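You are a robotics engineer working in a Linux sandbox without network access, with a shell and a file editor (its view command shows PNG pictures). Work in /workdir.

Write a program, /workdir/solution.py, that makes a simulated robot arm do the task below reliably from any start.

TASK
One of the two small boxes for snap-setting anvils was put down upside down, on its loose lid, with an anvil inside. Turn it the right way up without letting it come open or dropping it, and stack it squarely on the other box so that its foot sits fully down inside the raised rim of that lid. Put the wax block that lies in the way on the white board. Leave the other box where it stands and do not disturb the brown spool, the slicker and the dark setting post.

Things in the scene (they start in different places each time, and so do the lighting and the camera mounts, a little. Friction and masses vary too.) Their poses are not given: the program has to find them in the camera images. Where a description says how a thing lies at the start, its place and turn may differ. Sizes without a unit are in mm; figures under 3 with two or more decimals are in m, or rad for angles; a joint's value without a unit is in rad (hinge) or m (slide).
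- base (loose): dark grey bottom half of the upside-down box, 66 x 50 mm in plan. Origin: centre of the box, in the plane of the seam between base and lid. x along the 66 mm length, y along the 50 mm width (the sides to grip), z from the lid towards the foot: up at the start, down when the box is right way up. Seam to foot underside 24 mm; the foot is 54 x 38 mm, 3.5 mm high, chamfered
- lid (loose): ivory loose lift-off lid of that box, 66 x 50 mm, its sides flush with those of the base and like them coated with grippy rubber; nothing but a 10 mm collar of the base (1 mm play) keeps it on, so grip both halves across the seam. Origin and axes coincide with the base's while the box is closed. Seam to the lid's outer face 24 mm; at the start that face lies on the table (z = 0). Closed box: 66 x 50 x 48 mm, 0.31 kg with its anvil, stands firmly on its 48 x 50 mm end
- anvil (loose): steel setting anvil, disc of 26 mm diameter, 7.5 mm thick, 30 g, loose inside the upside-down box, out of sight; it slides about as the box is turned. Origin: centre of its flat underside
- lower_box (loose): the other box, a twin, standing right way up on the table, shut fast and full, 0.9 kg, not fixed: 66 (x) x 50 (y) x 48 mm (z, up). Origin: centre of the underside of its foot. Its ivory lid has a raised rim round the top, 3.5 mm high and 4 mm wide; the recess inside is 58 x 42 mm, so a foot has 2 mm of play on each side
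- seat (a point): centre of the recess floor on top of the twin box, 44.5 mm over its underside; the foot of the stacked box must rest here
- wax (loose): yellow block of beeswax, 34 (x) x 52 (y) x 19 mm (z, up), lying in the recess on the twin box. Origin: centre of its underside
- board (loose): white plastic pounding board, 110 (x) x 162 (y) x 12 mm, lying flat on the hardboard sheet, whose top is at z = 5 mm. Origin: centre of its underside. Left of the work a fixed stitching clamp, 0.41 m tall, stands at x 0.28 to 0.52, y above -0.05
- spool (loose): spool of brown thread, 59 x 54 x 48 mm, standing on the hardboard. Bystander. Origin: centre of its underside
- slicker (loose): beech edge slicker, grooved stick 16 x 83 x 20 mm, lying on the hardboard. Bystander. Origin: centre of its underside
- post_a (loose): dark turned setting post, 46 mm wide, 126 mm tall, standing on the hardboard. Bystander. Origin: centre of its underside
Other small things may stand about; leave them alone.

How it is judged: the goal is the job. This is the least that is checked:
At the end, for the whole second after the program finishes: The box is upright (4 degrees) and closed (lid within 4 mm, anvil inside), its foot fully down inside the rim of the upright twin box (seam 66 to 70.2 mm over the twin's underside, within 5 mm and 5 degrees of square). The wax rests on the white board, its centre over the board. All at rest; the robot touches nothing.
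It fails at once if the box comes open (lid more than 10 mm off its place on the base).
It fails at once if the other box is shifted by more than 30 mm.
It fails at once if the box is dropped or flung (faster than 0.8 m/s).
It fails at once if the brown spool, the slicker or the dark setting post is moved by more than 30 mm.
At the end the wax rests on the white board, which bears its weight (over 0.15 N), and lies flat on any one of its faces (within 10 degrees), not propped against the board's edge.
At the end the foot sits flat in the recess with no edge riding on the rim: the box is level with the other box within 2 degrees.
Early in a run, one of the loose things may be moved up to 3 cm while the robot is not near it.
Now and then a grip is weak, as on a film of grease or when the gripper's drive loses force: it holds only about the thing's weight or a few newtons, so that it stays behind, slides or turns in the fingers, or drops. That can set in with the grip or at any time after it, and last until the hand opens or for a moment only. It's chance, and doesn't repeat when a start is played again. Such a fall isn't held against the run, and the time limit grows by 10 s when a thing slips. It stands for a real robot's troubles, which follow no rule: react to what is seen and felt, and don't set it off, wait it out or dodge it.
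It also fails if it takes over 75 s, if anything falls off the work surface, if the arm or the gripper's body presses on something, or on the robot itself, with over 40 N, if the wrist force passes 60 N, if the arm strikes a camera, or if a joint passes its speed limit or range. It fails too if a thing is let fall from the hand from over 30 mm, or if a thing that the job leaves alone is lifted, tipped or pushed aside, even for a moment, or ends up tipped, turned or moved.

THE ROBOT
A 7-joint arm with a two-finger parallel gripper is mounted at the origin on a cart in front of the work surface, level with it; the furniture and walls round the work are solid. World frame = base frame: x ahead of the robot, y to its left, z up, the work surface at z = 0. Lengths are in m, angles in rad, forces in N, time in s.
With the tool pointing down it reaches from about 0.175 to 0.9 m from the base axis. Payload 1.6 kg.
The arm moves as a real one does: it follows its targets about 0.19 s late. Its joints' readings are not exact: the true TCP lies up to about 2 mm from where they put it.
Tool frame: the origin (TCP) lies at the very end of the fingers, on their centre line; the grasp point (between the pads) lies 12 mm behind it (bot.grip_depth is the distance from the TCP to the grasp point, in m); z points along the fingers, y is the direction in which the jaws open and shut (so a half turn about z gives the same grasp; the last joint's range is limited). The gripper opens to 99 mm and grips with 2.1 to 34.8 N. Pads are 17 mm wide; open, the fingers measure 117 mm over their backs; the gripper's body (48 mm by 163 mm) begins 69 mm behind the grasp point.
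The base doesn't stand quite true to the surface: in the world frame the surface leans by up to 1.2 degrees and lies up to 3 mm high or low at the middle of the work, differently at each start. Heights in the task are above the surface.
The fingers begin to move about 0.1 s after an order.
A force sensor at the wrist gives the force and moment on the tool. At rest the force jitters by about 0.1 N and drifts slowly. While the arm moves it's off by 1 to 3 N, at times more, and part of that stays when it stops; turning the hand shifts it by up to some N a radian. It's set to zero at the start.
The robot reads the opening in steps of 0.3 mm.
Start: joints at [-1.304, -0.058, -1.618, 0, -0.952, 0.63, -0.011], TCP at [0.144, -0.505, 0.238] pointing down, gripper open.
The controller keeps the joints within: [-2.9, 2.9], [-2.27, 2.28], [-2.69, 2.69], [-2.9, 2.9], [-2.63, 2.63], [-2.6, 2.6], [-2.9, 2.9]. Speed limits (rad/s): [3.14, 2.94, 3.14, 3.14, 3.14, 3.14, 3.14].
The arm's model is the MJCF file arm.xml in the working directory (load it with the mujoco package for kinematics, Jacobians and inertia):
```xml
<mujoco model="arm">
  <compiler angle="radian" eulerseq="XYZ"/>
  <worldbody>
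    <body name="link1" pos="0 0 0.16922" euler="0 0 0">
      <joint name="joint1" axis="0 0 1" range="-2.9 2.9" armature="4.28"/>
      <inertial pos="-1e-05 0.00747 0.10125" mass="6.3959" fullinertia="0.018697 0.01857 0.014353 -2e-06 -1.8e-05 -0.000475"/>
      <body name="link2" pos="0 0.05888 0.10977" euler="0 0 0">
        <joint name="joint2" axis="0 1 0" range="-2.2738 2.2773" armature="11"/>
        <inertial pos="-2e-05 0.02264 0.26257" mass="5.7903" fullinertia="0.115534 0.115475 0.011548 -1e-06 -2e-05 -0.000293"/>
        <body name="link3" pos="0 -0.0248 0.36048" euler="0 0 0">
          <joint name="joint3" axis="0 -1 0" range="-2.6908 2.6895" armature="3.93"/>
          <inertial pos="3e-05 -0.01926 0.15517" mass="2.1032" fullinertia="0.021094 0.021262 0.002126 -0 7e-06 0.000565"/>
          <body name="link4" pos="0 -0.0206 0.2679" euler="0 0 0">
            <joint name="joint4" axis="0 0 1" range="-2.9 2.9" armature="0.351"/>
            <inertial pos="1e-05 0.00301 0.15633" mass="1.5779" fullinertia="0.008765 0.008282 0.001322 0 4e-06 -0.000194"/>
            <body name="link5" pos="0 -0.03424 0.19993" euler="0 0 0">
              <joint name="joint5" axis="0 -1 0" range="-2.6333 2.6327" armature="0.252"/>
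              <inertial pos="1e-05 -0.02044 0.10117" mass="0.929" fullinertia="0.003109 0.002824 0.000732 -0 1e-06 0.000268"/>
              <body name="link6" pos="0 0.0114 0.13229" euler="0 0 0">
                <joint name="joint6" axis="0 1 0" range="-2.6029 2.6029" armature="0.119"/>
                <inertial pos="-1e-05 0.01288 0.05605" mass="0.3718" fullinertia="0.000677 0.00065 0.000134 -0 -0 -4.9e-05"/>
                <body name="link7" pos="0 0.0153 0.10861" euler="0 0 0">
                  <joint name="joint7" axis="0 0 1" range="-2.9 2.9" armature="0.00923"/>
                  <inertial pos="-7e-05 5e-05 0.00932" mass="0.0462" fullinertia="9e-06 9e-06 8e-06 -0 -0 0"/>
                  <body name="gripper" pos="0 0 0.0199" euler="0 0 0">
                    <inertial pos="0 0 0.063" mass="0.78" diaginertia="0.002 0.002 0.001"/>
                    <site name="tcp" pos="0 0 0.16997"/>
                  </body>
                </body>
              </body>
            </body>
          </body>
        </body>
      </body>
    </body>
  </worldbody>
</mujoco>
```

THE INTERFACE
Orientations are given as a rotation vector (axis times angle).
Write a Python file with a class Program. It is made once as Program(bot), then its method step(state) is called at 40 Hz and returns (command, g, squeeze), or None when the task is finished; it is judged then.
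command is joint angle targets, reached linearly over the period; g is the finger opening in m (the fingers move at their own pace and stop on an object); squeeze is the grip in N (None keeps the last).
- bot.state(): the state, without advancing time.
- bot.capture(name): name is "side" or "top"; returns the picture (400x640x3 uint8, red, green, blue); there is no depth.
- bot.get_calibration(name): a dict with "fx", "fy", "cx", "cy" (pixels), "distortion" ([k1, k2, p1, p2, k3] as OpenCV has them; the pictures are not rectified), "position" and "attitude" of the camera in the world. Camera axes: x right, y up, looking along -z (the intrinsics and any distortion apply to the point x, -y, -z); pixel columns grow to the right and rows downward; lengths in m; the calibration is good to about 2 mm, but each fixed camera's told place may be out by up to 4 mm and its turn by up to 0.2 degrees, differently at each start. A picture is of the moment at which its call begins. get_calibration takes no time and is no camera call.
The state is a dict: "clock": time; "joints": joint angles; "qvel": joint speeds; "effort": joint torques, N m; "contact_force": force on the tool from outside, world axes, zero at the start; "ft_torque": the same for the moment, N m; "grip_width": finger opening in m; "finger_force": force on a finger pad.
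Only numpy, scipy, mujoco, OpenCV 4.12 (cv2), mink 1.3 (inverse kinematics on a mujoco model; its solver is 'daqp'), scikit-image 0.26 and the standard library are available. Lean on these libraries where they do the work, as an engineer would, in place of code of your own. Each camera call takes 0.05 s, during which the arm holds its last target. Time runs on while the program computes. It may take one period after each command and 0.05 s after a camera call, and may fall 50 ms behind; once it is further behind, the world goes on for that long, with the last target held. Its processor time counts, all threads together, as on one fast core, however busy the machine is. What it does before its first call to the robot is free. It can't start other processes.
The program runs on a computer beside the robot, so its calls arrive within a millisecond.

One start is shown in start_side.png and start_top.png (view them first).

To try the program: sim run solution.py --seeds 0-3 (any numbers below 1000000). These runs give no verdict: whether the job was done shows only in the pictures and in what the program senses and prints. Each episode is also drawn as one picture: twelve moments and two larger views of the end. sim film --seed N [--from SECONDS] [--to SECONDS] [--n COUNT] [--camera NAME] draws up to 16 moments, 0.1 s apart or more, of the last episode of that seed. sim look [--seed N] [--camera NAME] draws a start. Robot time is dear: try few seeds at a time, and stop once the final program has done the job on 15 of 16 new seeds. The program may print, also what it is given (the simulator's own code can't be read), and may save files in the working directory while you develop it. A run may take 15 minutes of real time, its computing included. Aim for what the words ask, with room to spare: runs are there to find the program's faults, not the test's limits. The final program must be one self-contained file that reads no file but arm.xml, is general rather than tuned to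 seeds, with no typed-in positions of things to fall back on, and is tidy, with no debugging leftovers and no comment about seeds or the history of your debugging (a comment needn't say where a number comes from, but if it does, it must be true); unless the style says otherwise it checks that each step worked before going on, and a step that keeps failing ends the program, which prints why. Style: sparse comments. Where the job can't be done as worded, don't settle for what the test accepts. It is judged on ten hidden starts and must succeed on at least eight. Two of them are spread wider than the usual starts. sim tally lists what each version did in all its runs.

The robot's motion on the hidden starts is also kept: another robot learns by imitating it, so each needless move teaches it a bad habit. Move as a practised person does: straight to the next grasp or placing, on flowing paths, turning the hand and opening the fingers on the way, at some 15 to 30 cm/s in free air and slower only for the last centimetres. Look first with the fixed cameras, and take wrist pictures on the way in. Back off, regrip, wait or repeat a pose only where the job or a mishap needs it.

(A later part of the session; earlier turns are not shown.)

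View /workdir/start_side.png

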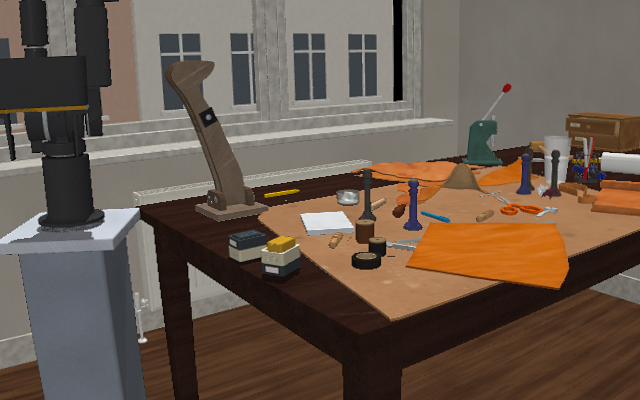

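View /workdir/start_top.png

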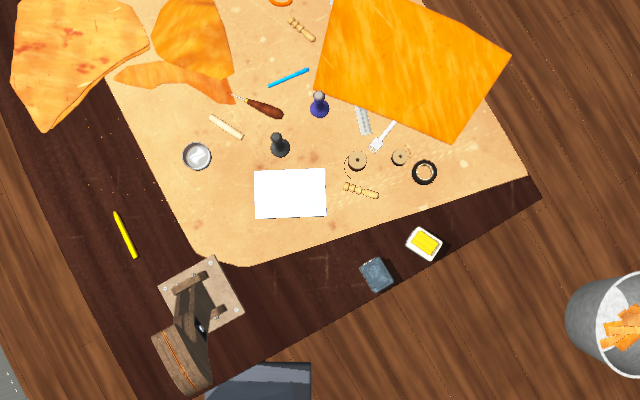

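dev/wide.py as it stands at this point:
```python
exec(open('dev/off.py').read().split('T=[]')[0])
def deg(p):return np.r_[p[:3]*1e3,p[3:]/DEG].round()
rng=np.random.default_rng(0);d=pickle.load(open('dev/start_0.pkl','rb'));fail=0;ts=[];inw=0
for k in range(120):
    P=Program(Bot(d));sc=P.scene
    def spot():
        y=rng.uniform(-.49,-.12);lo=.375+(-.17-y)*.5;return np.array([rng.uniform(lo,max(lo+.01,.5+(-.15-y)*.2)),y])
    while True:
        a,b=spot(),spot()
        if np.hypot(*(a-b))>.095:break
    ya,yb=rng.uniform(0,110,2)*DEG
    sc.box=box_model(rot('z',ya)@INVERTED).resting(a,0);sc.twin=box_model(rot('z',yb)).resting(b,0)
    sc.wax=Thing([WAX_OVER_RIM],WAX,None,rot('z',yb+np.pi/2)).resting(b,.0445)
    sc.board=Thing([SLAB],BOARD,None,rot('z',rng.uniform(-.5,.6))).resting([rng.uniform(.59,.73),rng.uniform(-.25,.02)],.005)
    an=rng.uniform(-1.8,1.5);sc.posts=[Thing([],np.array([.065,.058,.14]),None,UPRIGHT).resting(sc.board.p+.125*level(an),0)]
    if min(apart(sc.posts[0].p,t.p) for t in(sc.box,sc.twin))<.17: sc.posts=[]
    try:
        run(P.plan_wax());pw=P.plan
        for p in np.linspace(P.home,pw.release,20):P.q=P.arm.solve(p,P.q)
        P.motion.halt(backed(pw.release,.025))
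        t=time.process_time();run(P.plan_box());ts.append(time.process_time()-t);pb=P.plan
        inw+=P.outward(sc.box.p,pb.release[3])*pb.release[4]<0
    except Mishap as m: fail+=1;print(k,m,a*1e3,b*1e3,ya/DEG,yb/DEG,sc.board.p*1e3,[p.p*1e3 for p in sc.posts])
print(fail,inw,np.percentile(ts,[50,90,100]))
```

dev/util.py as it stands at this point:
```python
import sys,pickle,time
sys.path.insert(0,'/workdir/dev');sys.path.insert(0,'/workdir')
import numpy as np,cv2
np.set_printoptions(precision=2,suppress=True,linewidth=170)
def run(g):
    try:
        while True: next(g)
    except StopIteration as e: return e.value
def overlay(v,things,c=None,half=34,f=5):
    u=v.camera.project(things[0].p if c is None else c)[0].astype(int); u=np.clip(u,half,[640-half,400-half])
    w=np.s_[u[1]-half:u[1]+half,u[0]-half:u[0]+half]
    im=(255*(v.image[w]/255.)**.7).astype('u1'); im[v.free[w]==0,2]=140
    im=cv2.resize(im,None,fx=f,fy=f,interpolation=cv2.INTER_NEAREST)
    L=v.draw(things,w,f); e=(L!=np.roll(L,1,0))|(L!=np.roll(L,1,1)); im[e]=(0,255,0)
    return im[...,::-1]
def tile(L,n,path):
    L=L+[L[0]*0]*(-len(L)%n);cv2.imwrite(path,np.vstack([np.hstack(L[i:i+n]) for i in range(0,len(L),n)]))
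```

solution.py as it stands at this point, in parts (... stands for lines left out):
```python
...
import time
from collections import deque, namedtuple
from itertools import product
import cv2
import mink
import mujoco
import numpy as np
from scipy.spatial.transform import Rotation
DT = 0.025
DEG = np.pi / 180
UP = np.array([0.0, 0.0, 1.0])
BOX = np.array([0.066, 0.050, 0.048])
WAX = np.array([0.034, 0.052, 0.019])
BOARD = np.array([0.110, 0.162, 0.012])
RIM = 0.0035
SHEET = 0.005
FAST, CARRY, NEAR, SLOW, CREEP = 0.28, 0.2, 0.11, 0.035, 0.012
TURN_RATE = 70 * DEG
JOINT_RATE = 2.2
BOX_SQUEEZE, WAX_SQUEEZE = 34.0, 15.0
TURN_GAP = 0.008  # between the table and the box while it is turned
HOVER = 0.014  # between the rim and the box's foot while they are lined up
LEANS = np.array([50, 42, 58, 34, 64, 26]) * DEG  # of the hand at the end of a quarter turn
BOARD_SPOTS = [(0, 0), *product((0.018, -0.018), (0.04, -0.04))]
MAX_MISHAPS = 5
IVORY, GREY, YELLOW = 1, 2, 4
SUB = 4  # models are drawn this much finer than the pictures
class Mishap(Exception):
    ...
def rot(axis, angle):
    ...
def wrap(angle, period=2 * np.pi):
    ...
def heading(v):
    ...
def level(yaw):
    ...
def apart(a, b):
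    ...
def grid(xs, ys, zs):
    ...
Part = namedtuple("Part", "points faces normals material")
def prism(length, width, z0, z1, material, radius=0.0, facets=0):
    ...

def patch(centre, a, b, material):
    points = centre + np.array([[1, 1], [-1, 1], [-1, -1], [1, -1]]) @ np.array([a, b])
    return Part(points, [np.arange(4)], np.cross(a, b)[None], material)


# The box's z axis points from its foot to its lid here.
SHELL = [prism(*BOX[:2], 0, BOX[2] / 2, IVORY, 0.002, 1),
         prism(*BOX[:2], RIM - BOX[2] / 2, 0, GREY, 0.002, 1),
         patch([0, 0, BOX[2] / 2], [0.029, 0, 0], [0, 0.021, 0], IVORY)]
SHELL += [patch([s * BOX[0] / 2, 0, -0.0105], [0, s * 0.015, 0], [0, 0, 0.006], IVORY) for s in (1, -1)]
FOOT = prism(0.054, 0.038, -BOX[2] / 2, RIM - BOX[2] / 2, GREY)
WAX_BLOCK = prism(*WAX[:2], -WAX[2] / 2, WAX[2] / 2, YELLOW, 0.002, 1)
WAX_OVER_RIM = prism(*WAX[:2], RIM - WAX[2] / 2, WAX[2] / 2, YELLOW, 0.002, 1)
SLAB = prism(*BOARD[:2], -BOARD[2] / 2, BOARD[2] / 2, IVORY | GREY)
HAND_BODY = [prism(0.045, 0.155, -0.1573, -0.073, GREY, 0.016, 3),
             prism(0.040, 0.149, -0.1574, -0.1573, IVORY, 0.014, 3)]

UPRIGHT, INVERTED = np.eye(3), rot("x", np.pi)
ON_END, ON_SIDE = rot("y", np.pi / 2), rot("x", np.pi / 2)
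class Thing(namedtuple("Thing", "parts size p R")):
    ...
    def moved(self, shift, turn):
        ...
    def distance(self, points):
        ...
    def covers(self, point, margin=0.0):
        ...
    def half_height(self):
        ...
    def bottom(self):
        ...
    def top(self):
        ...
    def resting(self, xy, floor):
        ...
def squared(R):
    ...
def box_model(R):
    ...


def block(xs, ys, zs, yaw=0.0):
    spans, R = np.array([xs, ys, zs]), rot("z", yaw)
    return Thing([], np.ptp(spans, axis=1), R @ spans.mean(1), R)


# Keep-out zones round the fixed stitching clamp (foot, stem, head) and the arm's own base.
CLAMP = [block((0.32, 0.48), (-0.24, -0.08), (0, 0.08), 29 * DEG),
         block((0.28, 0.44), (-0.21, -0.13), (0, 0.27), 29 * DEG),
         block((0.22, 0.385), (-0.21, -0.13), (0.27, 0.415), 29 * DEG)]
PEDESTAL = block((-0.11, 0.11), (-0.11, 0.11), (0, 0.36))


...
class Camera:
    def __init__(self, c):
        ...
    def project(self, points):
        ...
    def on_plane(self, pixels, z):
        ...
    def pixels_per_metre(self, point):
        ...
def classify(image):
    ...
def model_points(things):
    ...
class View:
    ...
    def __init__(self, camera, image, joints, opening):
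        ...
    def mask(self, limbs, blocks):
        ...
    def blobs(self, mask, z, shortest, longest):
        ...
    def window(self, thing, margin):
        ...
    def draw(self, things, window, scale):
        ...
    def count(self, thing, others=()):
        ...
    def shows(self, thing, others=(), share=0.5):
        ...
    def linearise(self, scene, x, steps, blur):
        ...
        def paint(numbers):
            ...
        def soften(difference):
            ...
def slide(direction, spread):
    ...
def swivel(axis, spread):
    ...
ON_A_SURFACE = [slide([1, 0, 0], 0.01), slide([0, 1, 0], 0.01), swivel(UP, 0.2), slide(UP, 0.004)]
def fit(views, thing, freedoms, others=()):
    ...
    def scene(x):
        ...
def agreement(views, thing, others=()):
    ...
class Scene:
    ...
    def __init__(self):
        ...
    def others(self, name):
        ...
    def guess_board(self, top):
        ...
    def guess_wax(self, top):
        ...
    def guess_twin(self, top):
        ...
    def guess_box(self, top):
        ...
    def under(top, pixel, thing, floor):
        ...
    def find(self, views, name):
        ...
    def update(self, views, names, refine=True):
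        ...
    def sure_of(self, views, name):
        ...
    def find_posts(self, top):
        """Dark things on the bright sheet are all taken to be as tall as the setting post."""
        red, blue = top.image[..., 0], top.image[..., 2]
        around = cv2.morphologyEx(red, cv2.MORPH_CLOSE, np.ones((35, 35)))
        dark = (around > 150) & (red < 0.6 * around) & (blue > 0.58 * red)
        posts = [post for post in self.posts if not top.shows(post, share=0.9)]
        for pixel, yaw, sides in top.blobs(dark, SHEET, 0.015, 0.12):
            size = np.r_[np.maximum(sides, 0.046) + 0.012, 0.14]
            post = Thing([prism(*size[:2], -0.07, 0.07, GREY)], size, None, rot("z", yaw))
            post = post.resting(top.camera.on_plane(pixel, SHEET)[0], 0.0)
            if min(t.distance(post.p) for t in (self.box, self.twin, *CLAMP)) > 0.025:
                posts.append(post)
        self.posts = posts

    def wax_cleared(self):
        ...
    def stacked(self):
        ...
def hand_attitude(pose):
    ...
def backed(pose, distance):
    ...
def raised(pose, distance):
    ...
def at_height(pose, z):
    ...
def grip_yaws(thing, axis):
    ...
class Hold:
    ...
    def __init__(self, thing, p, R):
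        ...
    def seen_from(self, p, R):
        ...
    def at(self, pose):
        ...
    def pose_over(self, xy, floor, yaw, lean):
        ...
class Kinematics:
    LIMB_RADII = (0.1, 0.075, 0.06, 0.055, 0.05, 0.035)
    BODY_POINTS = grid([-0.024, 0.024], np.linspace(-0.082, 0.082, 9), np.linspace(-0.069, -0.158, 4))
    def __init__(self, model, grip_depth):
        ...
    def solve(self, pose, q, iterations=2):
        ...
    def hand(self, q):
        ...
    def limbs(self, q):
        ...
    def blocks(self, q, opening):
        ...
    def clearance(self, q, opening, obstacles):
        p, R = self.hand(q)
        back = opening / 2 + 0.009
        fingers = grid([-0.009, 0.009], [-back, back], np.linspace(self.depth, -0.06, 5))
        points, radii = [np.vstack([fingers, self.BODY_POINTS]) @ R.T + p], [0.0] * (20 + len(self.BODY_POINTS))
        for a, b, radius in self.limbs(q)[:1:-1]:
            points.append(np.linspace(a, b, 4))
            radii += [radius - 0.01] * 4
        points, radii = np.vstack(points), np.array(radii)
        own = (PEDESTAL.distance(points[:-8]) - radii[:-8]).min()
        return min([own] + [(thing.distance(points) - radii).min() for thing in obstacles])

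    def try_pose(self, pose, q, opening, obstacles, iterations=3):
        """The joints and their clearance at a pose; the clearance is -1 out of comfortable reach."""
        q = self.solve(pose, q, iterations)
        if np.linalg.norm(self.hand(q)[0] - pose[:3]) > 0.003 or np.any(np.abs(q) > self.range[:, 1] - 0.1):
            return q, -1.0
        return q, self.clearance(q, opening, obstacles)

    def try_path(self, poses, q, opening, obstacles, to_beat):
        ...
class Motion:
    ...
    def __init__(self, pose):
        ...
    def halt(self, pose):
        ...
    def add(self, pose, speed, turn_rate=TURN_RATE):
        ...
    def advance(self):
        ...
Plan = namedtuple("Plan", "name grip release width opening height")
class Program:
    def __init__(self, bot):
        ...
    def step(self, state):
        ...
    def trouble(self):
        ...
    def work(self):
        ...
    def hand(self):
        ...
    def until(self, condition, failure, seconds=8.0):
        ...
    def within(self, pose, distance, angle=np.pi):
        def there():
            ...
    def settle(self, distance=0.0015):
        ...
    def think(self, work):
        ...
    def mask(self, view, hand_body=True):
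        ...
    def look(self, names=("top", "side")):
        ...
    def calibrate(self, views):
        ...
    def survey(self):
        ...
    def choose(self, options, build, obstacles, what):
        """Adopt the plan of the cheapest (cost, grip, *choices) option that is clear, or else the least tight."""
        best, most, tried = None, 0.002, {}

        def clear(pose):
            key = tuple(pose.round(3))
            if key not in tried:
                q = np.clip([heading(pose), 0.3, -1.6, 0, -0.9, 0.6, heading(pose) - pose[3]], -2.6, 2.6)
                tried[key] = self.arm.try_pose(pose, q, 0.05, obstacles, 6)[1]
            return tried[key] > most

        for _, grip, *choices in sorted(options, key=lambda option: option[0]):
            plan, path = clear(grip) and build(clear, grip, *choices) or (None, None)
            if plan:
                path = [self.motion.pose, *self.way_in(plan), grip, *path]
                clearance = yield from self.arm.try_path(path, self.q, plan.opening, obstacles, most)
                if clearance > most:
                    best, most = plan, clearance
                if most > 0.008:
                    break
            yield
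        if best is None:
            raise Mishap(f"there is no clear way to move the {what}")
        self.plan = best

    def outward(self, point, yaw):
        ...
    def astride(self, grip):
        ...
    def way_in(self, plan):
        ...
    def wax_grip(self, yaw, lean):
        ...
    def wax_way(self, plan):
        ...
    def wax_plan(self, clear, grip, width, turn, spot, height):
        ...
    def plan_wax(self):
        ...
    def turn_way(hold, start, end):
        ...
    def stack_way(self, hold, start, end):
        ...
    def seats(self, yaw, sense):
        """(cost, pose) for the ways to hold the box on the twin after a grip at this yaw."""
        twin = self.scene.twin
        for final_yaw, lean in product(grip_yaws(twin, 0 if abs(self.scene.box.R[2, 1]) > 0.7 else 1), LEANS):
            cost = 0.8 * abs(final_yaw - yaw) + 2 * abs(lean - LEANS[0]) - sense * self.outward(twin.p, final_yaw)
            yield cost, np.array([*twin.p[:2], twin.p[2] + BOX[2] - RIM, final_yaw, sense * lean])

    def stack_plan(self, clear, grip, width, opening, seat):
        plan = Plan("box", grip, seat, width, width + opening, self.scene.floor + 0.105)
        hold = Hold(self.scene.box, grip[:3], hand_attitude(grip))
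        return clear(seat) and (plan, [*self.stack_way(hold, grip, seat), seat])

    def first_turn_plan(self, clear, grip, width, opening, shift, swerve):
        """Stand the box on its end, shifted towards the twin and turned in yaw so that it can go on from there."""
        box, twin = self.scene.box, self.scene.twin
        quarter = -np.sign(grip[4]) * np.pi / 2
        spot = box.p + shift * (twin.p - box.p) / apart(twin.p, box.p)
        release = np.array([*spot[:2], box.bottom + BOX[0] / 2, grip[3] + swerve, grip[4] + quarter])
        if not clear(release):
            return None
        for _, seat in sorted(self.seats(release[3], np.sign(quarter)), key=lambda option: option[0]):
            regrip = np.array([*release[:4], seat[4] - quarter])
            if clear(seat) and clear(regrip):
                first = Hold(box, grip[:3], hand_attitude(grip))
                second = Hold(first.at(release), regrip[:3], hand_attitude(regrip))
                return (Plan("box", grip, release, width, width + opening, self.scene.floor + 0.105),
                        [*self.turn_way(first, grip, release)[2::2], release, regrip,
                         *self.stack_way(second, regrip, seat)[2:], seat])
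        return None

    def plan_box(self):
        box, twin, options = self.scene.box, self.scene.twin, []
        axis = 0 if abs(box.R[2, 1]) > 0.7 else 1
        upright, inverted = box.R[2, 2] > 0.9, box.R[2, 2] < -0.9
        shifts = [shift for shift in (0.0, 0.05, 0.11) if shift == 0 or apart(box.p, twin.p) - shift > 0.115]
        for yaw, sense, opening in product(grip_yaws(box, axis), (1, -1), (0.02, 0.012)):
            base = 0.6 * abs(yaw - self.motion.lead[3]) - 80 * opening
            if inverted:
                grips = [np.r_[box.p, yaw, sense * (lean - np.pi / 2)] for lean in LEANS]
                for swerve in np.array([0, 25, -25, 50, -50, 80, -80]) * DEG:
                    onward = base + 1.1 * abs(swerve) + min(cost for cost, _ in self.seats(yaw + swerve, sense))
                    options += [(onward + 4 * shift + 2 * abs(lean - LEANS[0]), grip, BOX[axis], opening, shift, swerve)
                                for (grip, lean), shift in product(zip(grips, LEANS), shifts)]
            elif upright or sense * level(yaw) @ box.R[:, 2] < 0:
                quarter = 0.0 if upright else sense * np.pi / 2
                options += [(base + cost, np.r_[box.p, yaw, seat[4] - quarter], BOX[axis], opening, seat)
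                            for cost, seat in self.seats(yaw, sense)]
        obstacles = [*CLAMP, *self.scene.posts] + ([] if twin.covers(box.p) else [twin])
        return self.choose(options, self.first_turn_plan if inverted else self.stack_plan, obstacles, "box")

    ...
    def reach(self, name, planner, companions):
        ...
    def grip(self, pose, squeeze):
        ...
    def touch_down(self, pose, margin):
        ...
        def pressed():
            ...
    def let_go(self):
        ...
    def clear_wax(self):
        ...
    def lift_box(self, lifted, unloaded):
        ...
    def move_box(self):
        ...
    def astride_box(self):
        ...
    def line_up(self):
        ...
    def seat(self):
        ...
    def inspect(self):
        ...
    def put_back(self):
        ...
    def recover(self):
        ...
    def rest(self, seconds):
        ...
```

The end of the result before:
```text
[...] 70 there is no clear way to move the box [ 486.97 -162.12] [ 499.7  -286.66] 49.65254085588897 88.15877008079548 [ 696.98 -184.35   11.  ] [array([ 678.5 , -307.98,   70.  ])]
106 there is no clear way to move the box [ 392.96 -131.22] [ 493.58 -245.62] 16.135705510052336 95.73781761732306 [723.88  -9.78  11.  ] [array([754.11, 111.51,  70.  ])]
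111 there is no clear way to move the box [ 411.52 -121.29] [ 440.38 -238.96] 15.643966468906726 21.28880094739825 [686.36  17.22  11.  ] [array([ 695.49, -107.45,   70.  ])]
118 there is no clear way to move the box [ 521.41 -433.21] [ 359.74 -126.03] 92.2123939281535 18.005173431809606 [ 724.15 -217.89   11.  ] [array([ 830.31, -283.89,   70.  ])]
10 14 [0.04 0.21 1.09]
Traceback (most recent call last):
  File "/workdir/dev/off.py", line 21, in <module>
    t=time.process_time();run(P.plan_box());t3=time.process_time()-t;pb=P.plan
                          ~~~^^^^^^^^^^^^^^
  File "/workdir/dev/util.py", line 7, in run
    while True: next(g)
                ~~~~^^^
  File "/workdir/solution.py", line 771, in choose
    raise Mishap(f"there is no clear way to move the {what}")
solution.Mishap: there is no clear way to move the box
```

```bash
cd /workdir; cat > dev/ed.py <<'E'
s=open('/workdir/solution.py').read()
def rep(a,b):
    global s
    assert a in s,a
    s=s.replace(a,b)
def cut(a,b,new):
    global s
    i=s.index(a);s=s[:i]+new+s[s.index(b,i):]
def save(): open('/workdir/solution.py','w').write(s)
E
cd dev; python - <<'E'
from ed import *
cut("# Keep-out zones","\n\n# -----",'''# The fixed stitching clamp (foot, stem, head) and the arm's own base.
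FIXTURES = [block((0.32, 0.475), (-0.232, -0.08), (0, 0.06), 29 * DEG),
            block((0.29, 0.43), (-0.195, -0.135), (0, 0.27), 29 * DEG),
            block((0.24, 0.37), (-0.197, -0.135), (0.27, 0.41), 29 * DEG),
            block((-0.09, 0.09), (-0.09, 0.09), (0, 0.36))]
''')
cut("        own = (PED","    def try_pose",'''        gaps = [(thing.distance(points) - radii).min() for thing in (*FIXTURES, *obstacles)]
        # The fixtures are only roughly known, so they get three times the room.
        return min([gap / 3 for gap in gaps[:len(FIXTURES)]] + gaps[len(FIXTURES):])

''')
rep("[*CLAMP, ","[")
rep("[*self.scene.posts] + (","self.scene.posts + (")
cut("            if min(t.distance(post.p)","        self.posts = posts",'''            ring = [post.p * [1, 1, 0] + post.R @ (0.6 * size * level(a)) for a in np.arange(24) * 15 * DEG]
            u, v = np.clip(top.camera.project(ring).astype(int), 0, np.array(red.shape[::-1]) - 1).T
            if np.mean(red[v, u] > 150) > 0.6 and min(t.distance(post.p) for t in (self.box, *FIXTURES)) > 0.025:
                posts.append(post)
''')
save()
E
cd ..; sed -i '/if k==19/d; s/^    if k in(3/    im=V[0].image[60:380,180:560,::-1].copy();[cv2.circle(im,V[0].camera.project(p.p*[1,1,0])[0].astype(int)-[180,60],16,(0,255,0)) for p in sc.posts];T2.append(im[:190])\n&/' dev/off.py; echo "tile(T2,4,'/tmp/b.png')" >> dev/off.py
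python dev/off.py | tail -48 | grep -v '^[0-9]' | cut -c68-; python dev/wide.py
```

View /tmp/a.png

View /tmp/b.png

```text
 0.1 [ 452. -273.   24. -131.  -32.] [ 477. -316.   33. -131.   58.] 0.07
 0.1 [ 529. -429.   24. -107.  -40.] [ 529. -429.   33. -107.   50.] 0.07
 0.1 [ 524. -437.   24. -120.  -40.] [ 524. -437.   33. -120.   50.] 0.07
 0.1 [ 500. -339.   24. -160.  -40.] [ 500. -339.   33. -160.   50.] 0.07
 0.1 [ 521. -435.   24. -130.  -40.] [ 521. -435.   33. -130.   50.] 0.07
 0.1 [ 489. -267.   24. -152.  -40.] [ 489. -267.   33. -152.   50.] 0.07
 0.1 [ 421. -178.   24. -125.   48.] [ 466. -278.   33. -150.  -42.] 0.07
 0.1 [ 484. -326.   24. -122.  -26.] [ 484. -326.   33. -122.   64.] 0.07
 0.1 [ 513. -372.   24.   64.   40.] [ 513. -372.   33.   64.  -50.] 0.07
 0.1 [ 420. -223.   24. -117.   56.] [ 445. -267.   33. -142.  -34.] 0.07
 0.1 [ 465. -243.   24. -134.  -26.] [ 465. -243.   33. -134.   64.] 0.07
 0.1 [ 481. -282.   24. -149.  -40.] [ 481. -282.   33. -149.   50.] 0.07
 0.1 [ 509. -375.   24. -117.  -40.] [ 509. -375.   33. -117.   50.] 0.07
 0.1 [ 514. -369.   24. -116.  -40.] [ 514. -369.   33. -116.   50.] 0.07
 0.1 [ 531. -408.   24. -116.  -40.] [ 531. -408.   33. -116.   50.] 0.07
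 0.1 [ 529. -403.   24. -109.  -40.] [ 529. -403.   33. -109.   50.] 0.07
 0.1 [ 456. -223.   24. -125.   48.] [ 471. -270.   33. -150.  -42.] 0.07
 0.1 [ 386. -170.   24. -153.   48.] [ 446. -262.   33. -153.  -42.] 0.07
 0.1 [ 530. -375.   24. -128.  -40.] [ 530. -375.   33. -128.   50.] 0.07
 0.1 [ 475. -146.   24. -139.   48.] [ 484. -195.   33. -164.  -42.] 0.07
 0.1 [ 533. -453.   24. -121.  -40.] [ 533. -453.   33. -121.   50.] 0.07
 0.1 [ 533. -402.   24. -136.  -40.] [ 533. -402.   33. -136.   50.] 0.07
 0.1 [ 536. -412.   24. -117.  -40.] [ 536. -412.   33. -117.   50.] 0.07
 0.1 [ 455. -292.   24. -148.  -40.] [ 455. -292.   33. -148.   50.] 0.07
20 there is no clear way to move the box [ 556.53 -465.85] [ 488.9  -348.73] 109.34294483309827 85.9309552284016 [649.17 -13.07  11.  ] [array([ 656.32, -137.86,   70.  ])]
54 there is no clear way to move the box [ 365.52 -130.93] [ 447.38 -200.92] 14.286087725044808 40.26883395377244 [ 624.1  -170.52   11.  ] [array([ 738.53, -220.84,   70.  ])]
59 there is no clear way to move the box [ 393.9  -173.84] [ 475.08 -298.77] 86.901684977888 51.149153019302496 [669.25  14.13  11.  ] [array([783.63, -36.3 ,  70.  ])]
106 there is no clear way to move the box [ 392.96 -131.22] [ 493.58 -245.62] 16.135705510052336 95.73781761732306 [723.88  -9.78  11.  ] [array([754.11, 111.51,  70.  ])]
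111 there is no clear way to move the box [ 411.52 -121.29] [ 440.38 -238.96] 15.643966468906726 21.28880094739825 [686.36  17.22  11.  ] [array([ 695.49, -107.45,   70.  ])]
5 18 [0.06 0.32 8.75]
```

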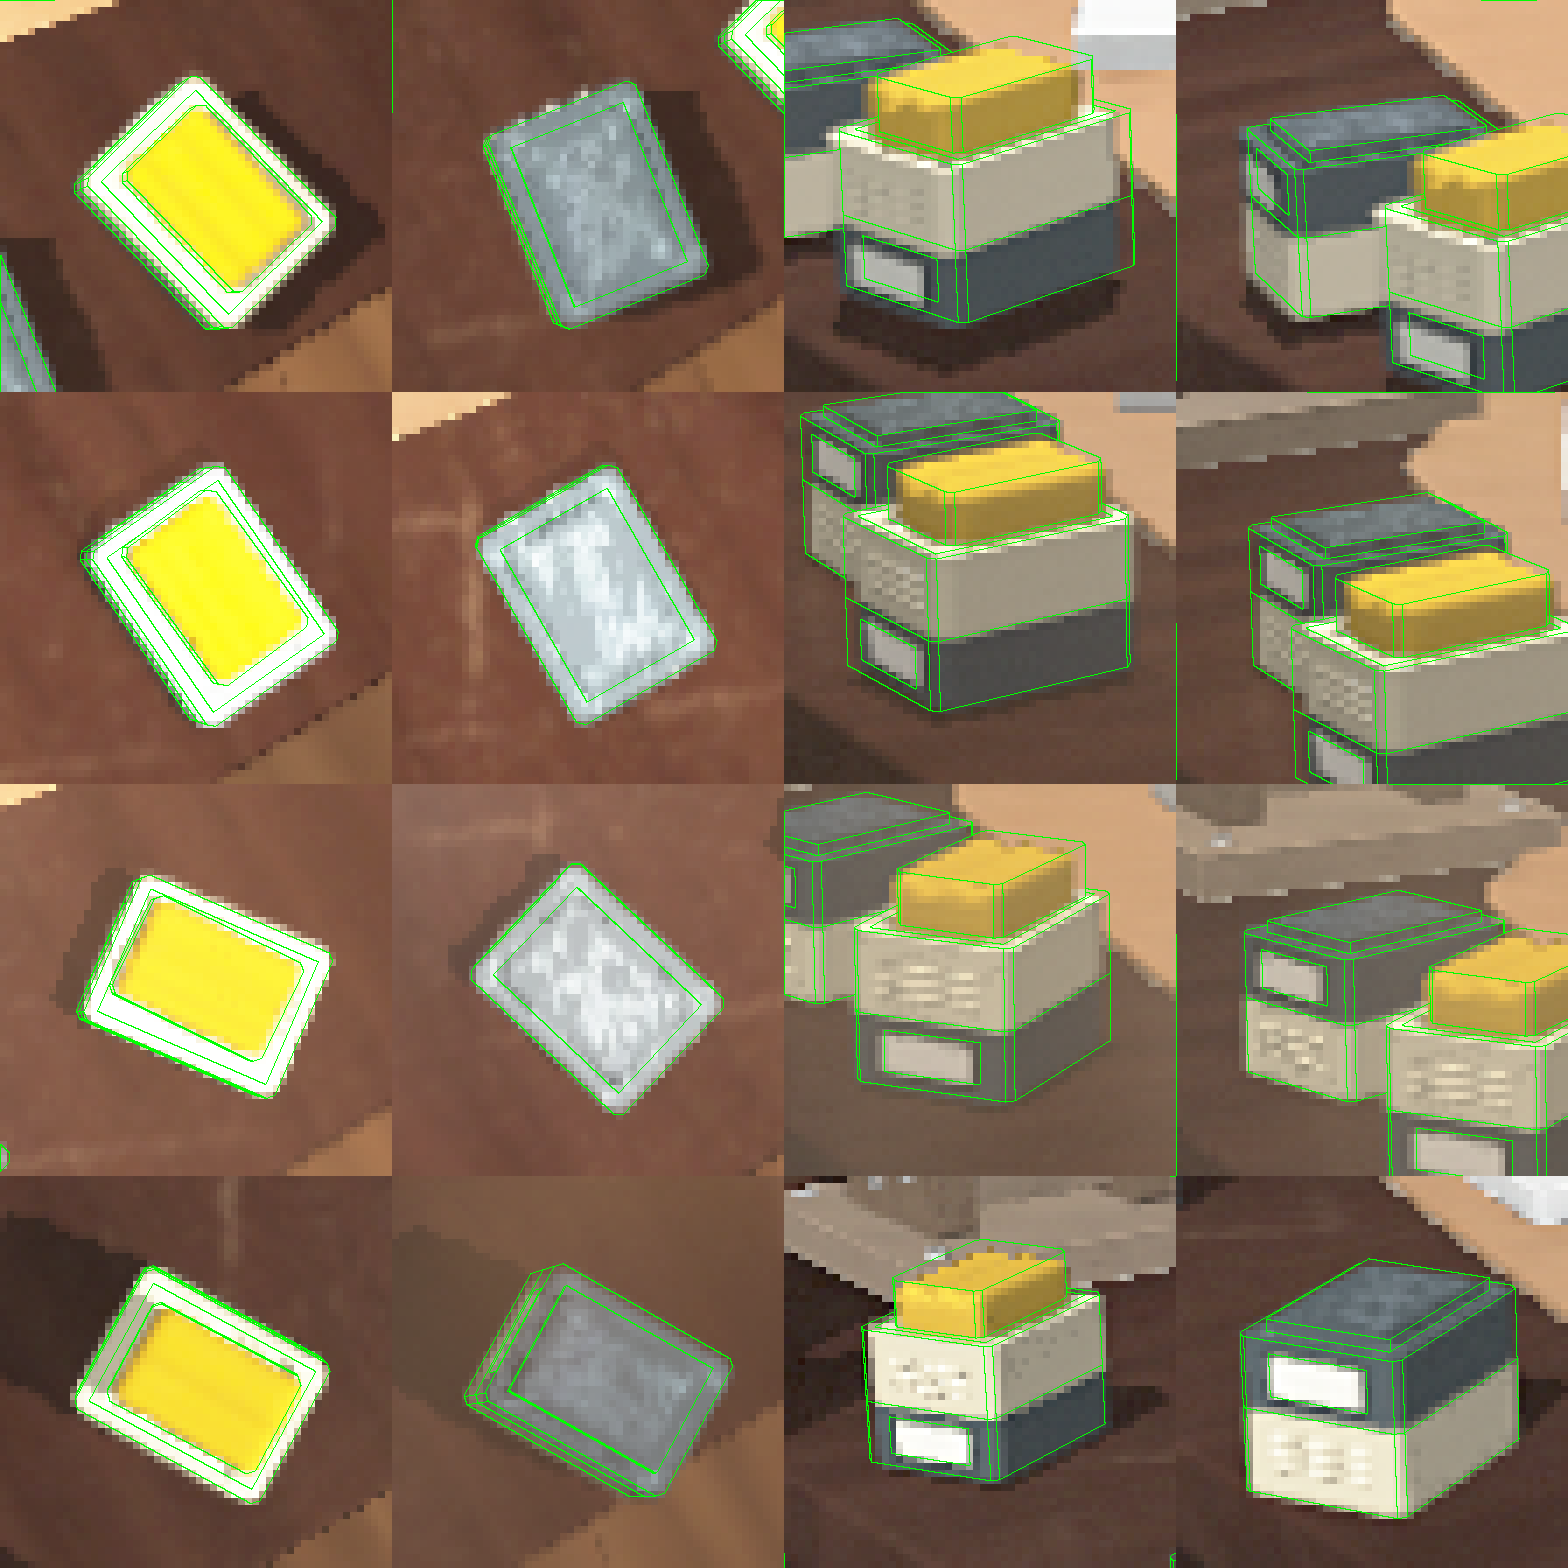

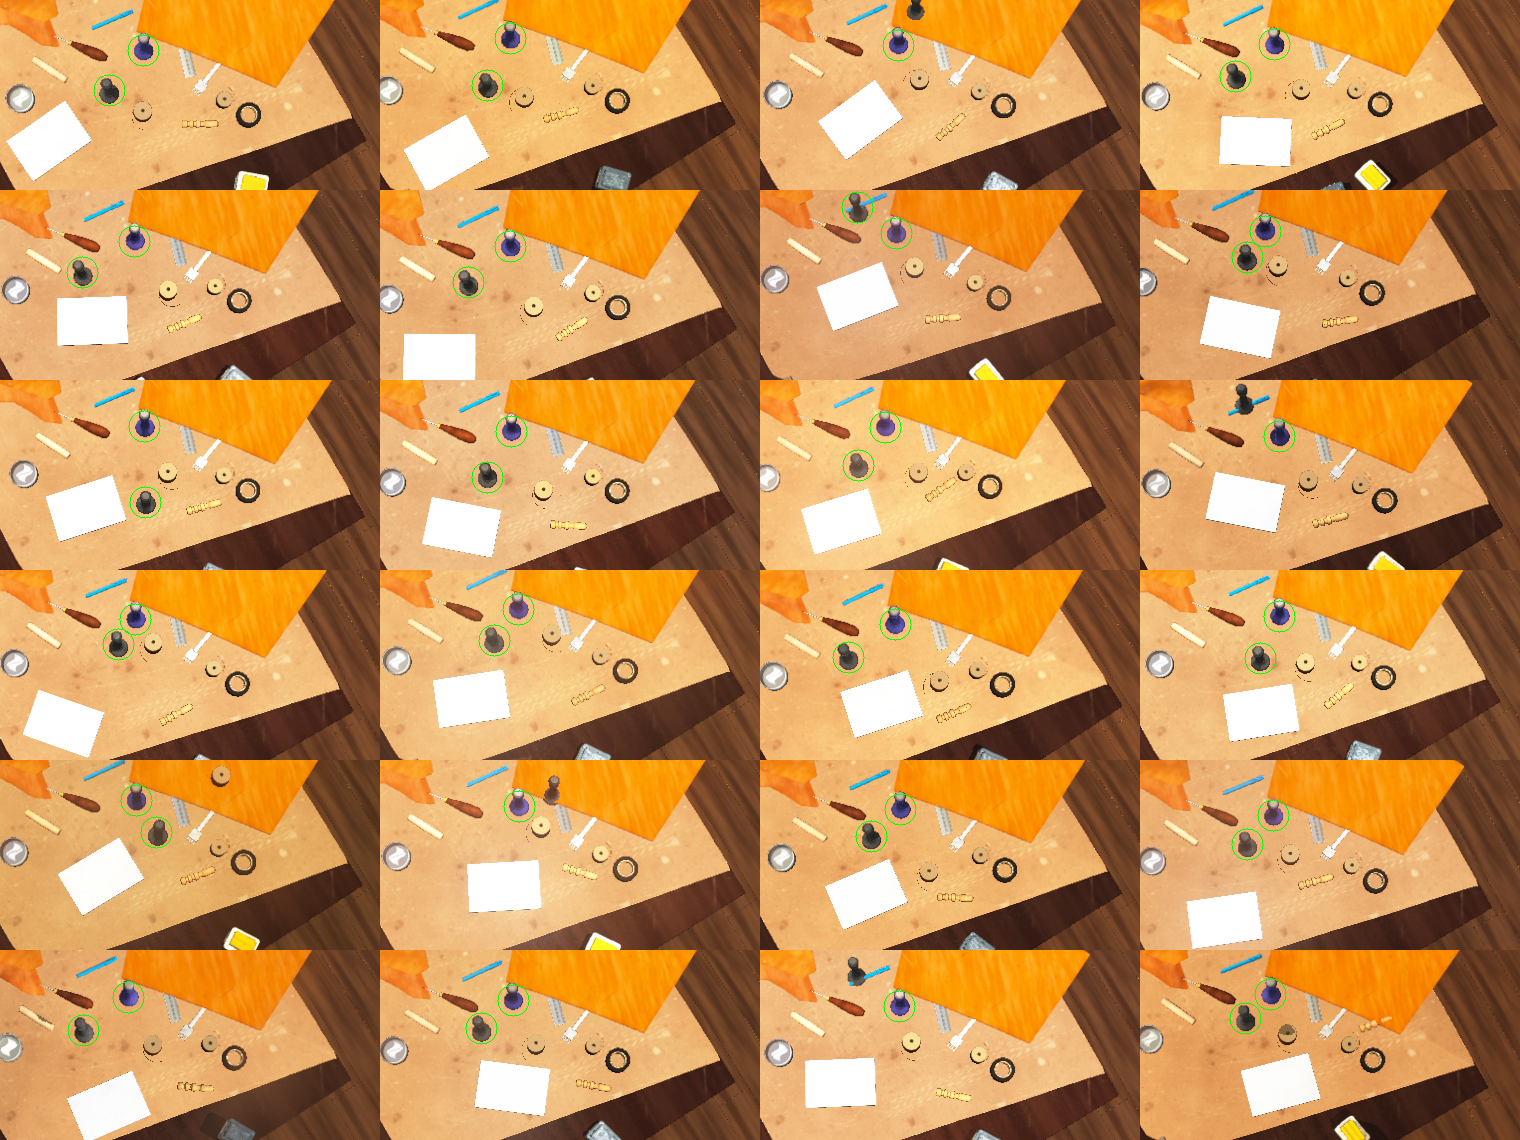

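```bash
cd /workdir/dev; python - <<'E'
from ed import *
rep("IVORY, 0.002, 1)","IVORY, 0.0045, 2)");rep("GREY, 0.002, 1)","GREY, 0.0045, 2)");rep("YELLOW, 0.002, 1)","YELLOW, 0.005, 1)")
rep("(blue > 0.58 * red)","(blue > 0.55 * red)")
rep("best, most, tried = None, 0.002, {}","best, most, tried, paths = None, 0.002, {}, 0")
rep('''                if most > 0.008:
''','''                paths += 1
                if most > 0.008 or (best and paths > 12):
''')
rep("clear, grip, width, opening, seat)","clear, grip, shape, seat)")
rep('Plan("box", grip, seat, width, width + opening, self.scene.floor + 0.105)','Plan("box", grip, seat, *shape)')
rep("clear, grip, width, opening, shift","clear, grip, shape, shift")
rep('Plan("box", grip, release, width, width + opening, self.scene.floor + 0.105)','Plan("box", grip, release, *shape)')
rep('''        for yaw, sense, opening in product(grip_yaws(box, axis), (1, -1), (0.02, 0.012)):
            base = 0.6 * abs(yaw - self.motion.lead[3]) - 80 * opening
''','''        for yaw, sense, (spare, height, penalty) in product(
                grip_yaws(box, axis), (1, -1), [(0.02, 0.105, 0), (0.02, 0.17, 0.4), (0.012, 0.105, 0.7)]):
            shape = BOX[axis], BOX[axis] + spare, self.scene.floor + height
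            base = 0.6 * abs(yaw - self.motion.lead[3]) + penalty
''')
rep("grip, BOX[axis], opening, shift","grip, shape, shift");rep("quarter], BOX[axis], opening, seat","quarter], shape, seat")
save()
E
cat > wrap.py <<'E'
import sys,pickle,time
sys.path.insert(0,'/workdir')
sys.dont_write_bytecode=True
import numpy as np
import solution as S
np.set_printoptions(precision=1,suppress=True,linewidth=170)
def deg(p):return np.r_[p[:3]*1e3,p[3:]/S.DEG].round(1)
def th(t):return f'{(t.p*1e3).round(1)} yaw {S.wrap(S.heading(t.R[:,1])-np.pi/2,np.pi)/S.DEG:.1f}'
class Program(S.Program):
    def __init__(s,bot):
        s.log=[];s.shots=[];s.ev=[];super().__init__(bot)
        s.tag='%d'%(abs(bot.get_calibration('top')['position'][0])*1e6%1e6)
    def note(s,*a): s.ev.append(f"{s.state['clock']:.2f} "+' '.join(map(str,a)))
    def snap(s,what):
        sc=s.scene; s.shots.append((what,s.state['clock'],s.last,{n:getattr(sc,n) for n in('wax','twin','box','board')}))
    def look(s,*a):
        s.last=super().look(*a);return s.last
    def calibrate(s,v):
        a=[x.camera.position.copy() for x in v];yield from super().calibrate(v)
        s.note('cal',[((x.camera.position-b)*1e3).round(1) for x,b in zip(v,a)])
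    def reach(s,name,*a):
        r=yield from super().reach(name,*a);s.snap('reach '+name)
        s.note('reach',name,th(getattr(s.scene,name)),'twin',th(s.scene.twin),deg(s.plan.grip),deg(s.plan.release),'ag %.2f'%S.agreement(s.last,getattr(s.scene,name),s.scene.others(name)));return r
    def touch_down(s,p,m):
        if s.plan.name=='wax':s.snap('board')
        r=yield from super().touch_down(p,m);s.note('touch %.1f'%(r*1e3));return r
    def lift_box(s,l,u):
        try: yield from super().lift_box(l,u)
        finally: s.note('lift w %.1f'%(u-np.mean(list(s.forces)[-4:],0)[2]));s.snap('lift')
    def line_up(s):
        h=s.hold
        try:
            r=yield from super().line_up();s.note('lineup',deg(r),'d',((s.hold.p-h.p)@S.hand_attitude(r).T*1e3),'ag %.2f'%S.agreement(s.last,s.scene.box,[s.scene.twin]));s.scene.box=s.hold.seen_from(*s.arm.hand(s.last[-1].joints));return r
        finally: s.snap('lineup')
    def inspect(s):
        try: yield from super().inspect()
        finally:
            sc=s.scene;s.snap('end');s.note('end off',((sc.box.p-sc.twin.p)@sc.twin.R-.0445*S.UP)*1e3,'tilt %.1f'%(np.arccos(min(1,sc.box.R[2,2]))/S.DEG),th(sc.box),'twin',th(sc.twin),'wax on board',((sc.wax.p-sc.board.p)@sc.board.R*1e3))
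    def survey(s):
        try: return (yield from super().survey())
        finally: s.snap('survey')
    def step(s,st):
        try: r=super().step(st)
        except Exception:
            import traceback;traceback.print_exc(file=sys.stdout);r=None
        s.log.append((st,s.q.copy(),s.motion.pose.copy(),s.opening))
        if r is None:
            print('tag',s.tag);print('\n'.join(s.ev))
            pickle.dump((s.log,s.shots),open(f'/workdir/dev/run_{s.tag}.pkl','wb'))
        return r
E
cat > show.py <<'E'
from util import *
from solution import *
log,shots=pickle.load(open(f'/workdir/dev/run_{sys.argv[1]}.pkl','rb'))
T=[]
for what,t,views,sc in shots[1:]:
    n='wax' if 'wax' in what else 'board' if 'board' in what else 'box'
    if sc[n] is None: continue
    for v in views:
        im=overlay(v,[sc[n]]+[sc[k] for k in('wax','twin','box') if k!=n],half=50 if n=='board' else 40,f=4 if n=='board' else 5).copy()
        cv2.putText(im,f'{what} {t:.1f}',(4,16),0,.6,(255,255,255),2);T.append(im)
tile(T[:20],4,'/tmp/a.png')
K=Kinematics(mujoco.MjModel.from_xml_path('/workdir/arm.xml'),.0115)
t=np.array([l[0]['clock'] for l in log]);H=[K.hand(l[0]['joints']) for l in log];P=np.array([h[0] for h in H])
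v=np.linalg.norm(np.gradient(P,t,axis=0),axis=1);w=np.r_[0,[Rotation.from_matrix(a[1].T@b[1]).magnitude() for a,b in zip(H,H[1:])]/np.diff(t)]
im=np.full((700,1700,3),255,'u1');X=(t/t[-1]*1690).astype(int)
def pl(y,y0,k,c):cv2.polylines(im,[np.c_[X,(y0-k*np.array(y))].astype('i4')],False,c)
for s in range(int(t[-1])+1):x=int(s/t[-1]*1690);cv2.line(im,(x,0),(x,700),(225,225,225));cv2.putText(im,str(s),(x,695),0,.4,(0,0,0))
pl(v,250,700,(0,0,0));pl(w,250,100,(0,0,255));pl(P[:,2],450,1200,(255,0,0));pl([l[0]['grip_width'] for l in log],450,1200,(0,150,0));pl([l[0]['contact_force'][2] for l in log],600,6,(0,0,0));pl([l[0]['finger_force'] for l in log],690,2,(255,0,255))
cv2.imwrite('/tmp/b.png',im)
E
cd ..; sim run dev/wrap.py --seeds 0
```

```text
seed 0: ran (21.85 s)
  peaks (forces smoothed over 0.04 s; joint_speed as a share of its limit): {'wrist_N': 8.91, 'joint_speed': 0.47}
  printed:
    Done: the box is stacked and the wax is on the board.
    tag 510195
    1.95 cal [array([-4.1,  1.1, -0.5]), array([-2.6,  0.5,  1.1])]
    2.02 reach wax [ 550.  -449.4   54.7] yaw -13.9 twin [ 549.4 -450.4   24.7] yaw 79.2 [ 553.8 -454.5   65.  -101.9   25. ] [ 653.3    4.2   37.5 -101.9   25. ] ag 0.83
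    6.88 touch -2.8
    8.95 reach box [ 448.2 -270.6   27. ] yaw 48.9 twin [ 549.3 -450.5   24.4] yaw 79.2 [ 447.  -274.5   28.1 -131.4  -32. ] [ 472.2 -317.7   37.1 -131.4   58. ] ag 0.95
    10.82 lift w 2.8
    12.50 touch 3.4
    12.93 reach box [ 467.8 -316.1   36.5] yaw 48.2 twin [ 549.3 -450.5   24.4] yaw 79.2 [ 469.3 -316.3   39.4 -131.4  -40. ] [ 549.3 -450.5   68.9 -100.8   50. ] ag 0.89
    15.40 lift w 3.8
    18.20 lineup [ 550.8 -452.7   71.7 -100.6   50. ] d [-1.4  2.2 -2.8] ag 0.86
    19.07 touch 0.7
    20.48 end off [-3.1 -1.7  0.1] tilt 1.5 [ 549.8 -451.9   68.3] yaw 79.3 twin [ 548.8 -448.6   23.6] yaw 79.2 wax on board [-13.1 -13.   12.7]
seed 0 drawn, picture: /workdir/pics/film_28_0.png
1 run
```

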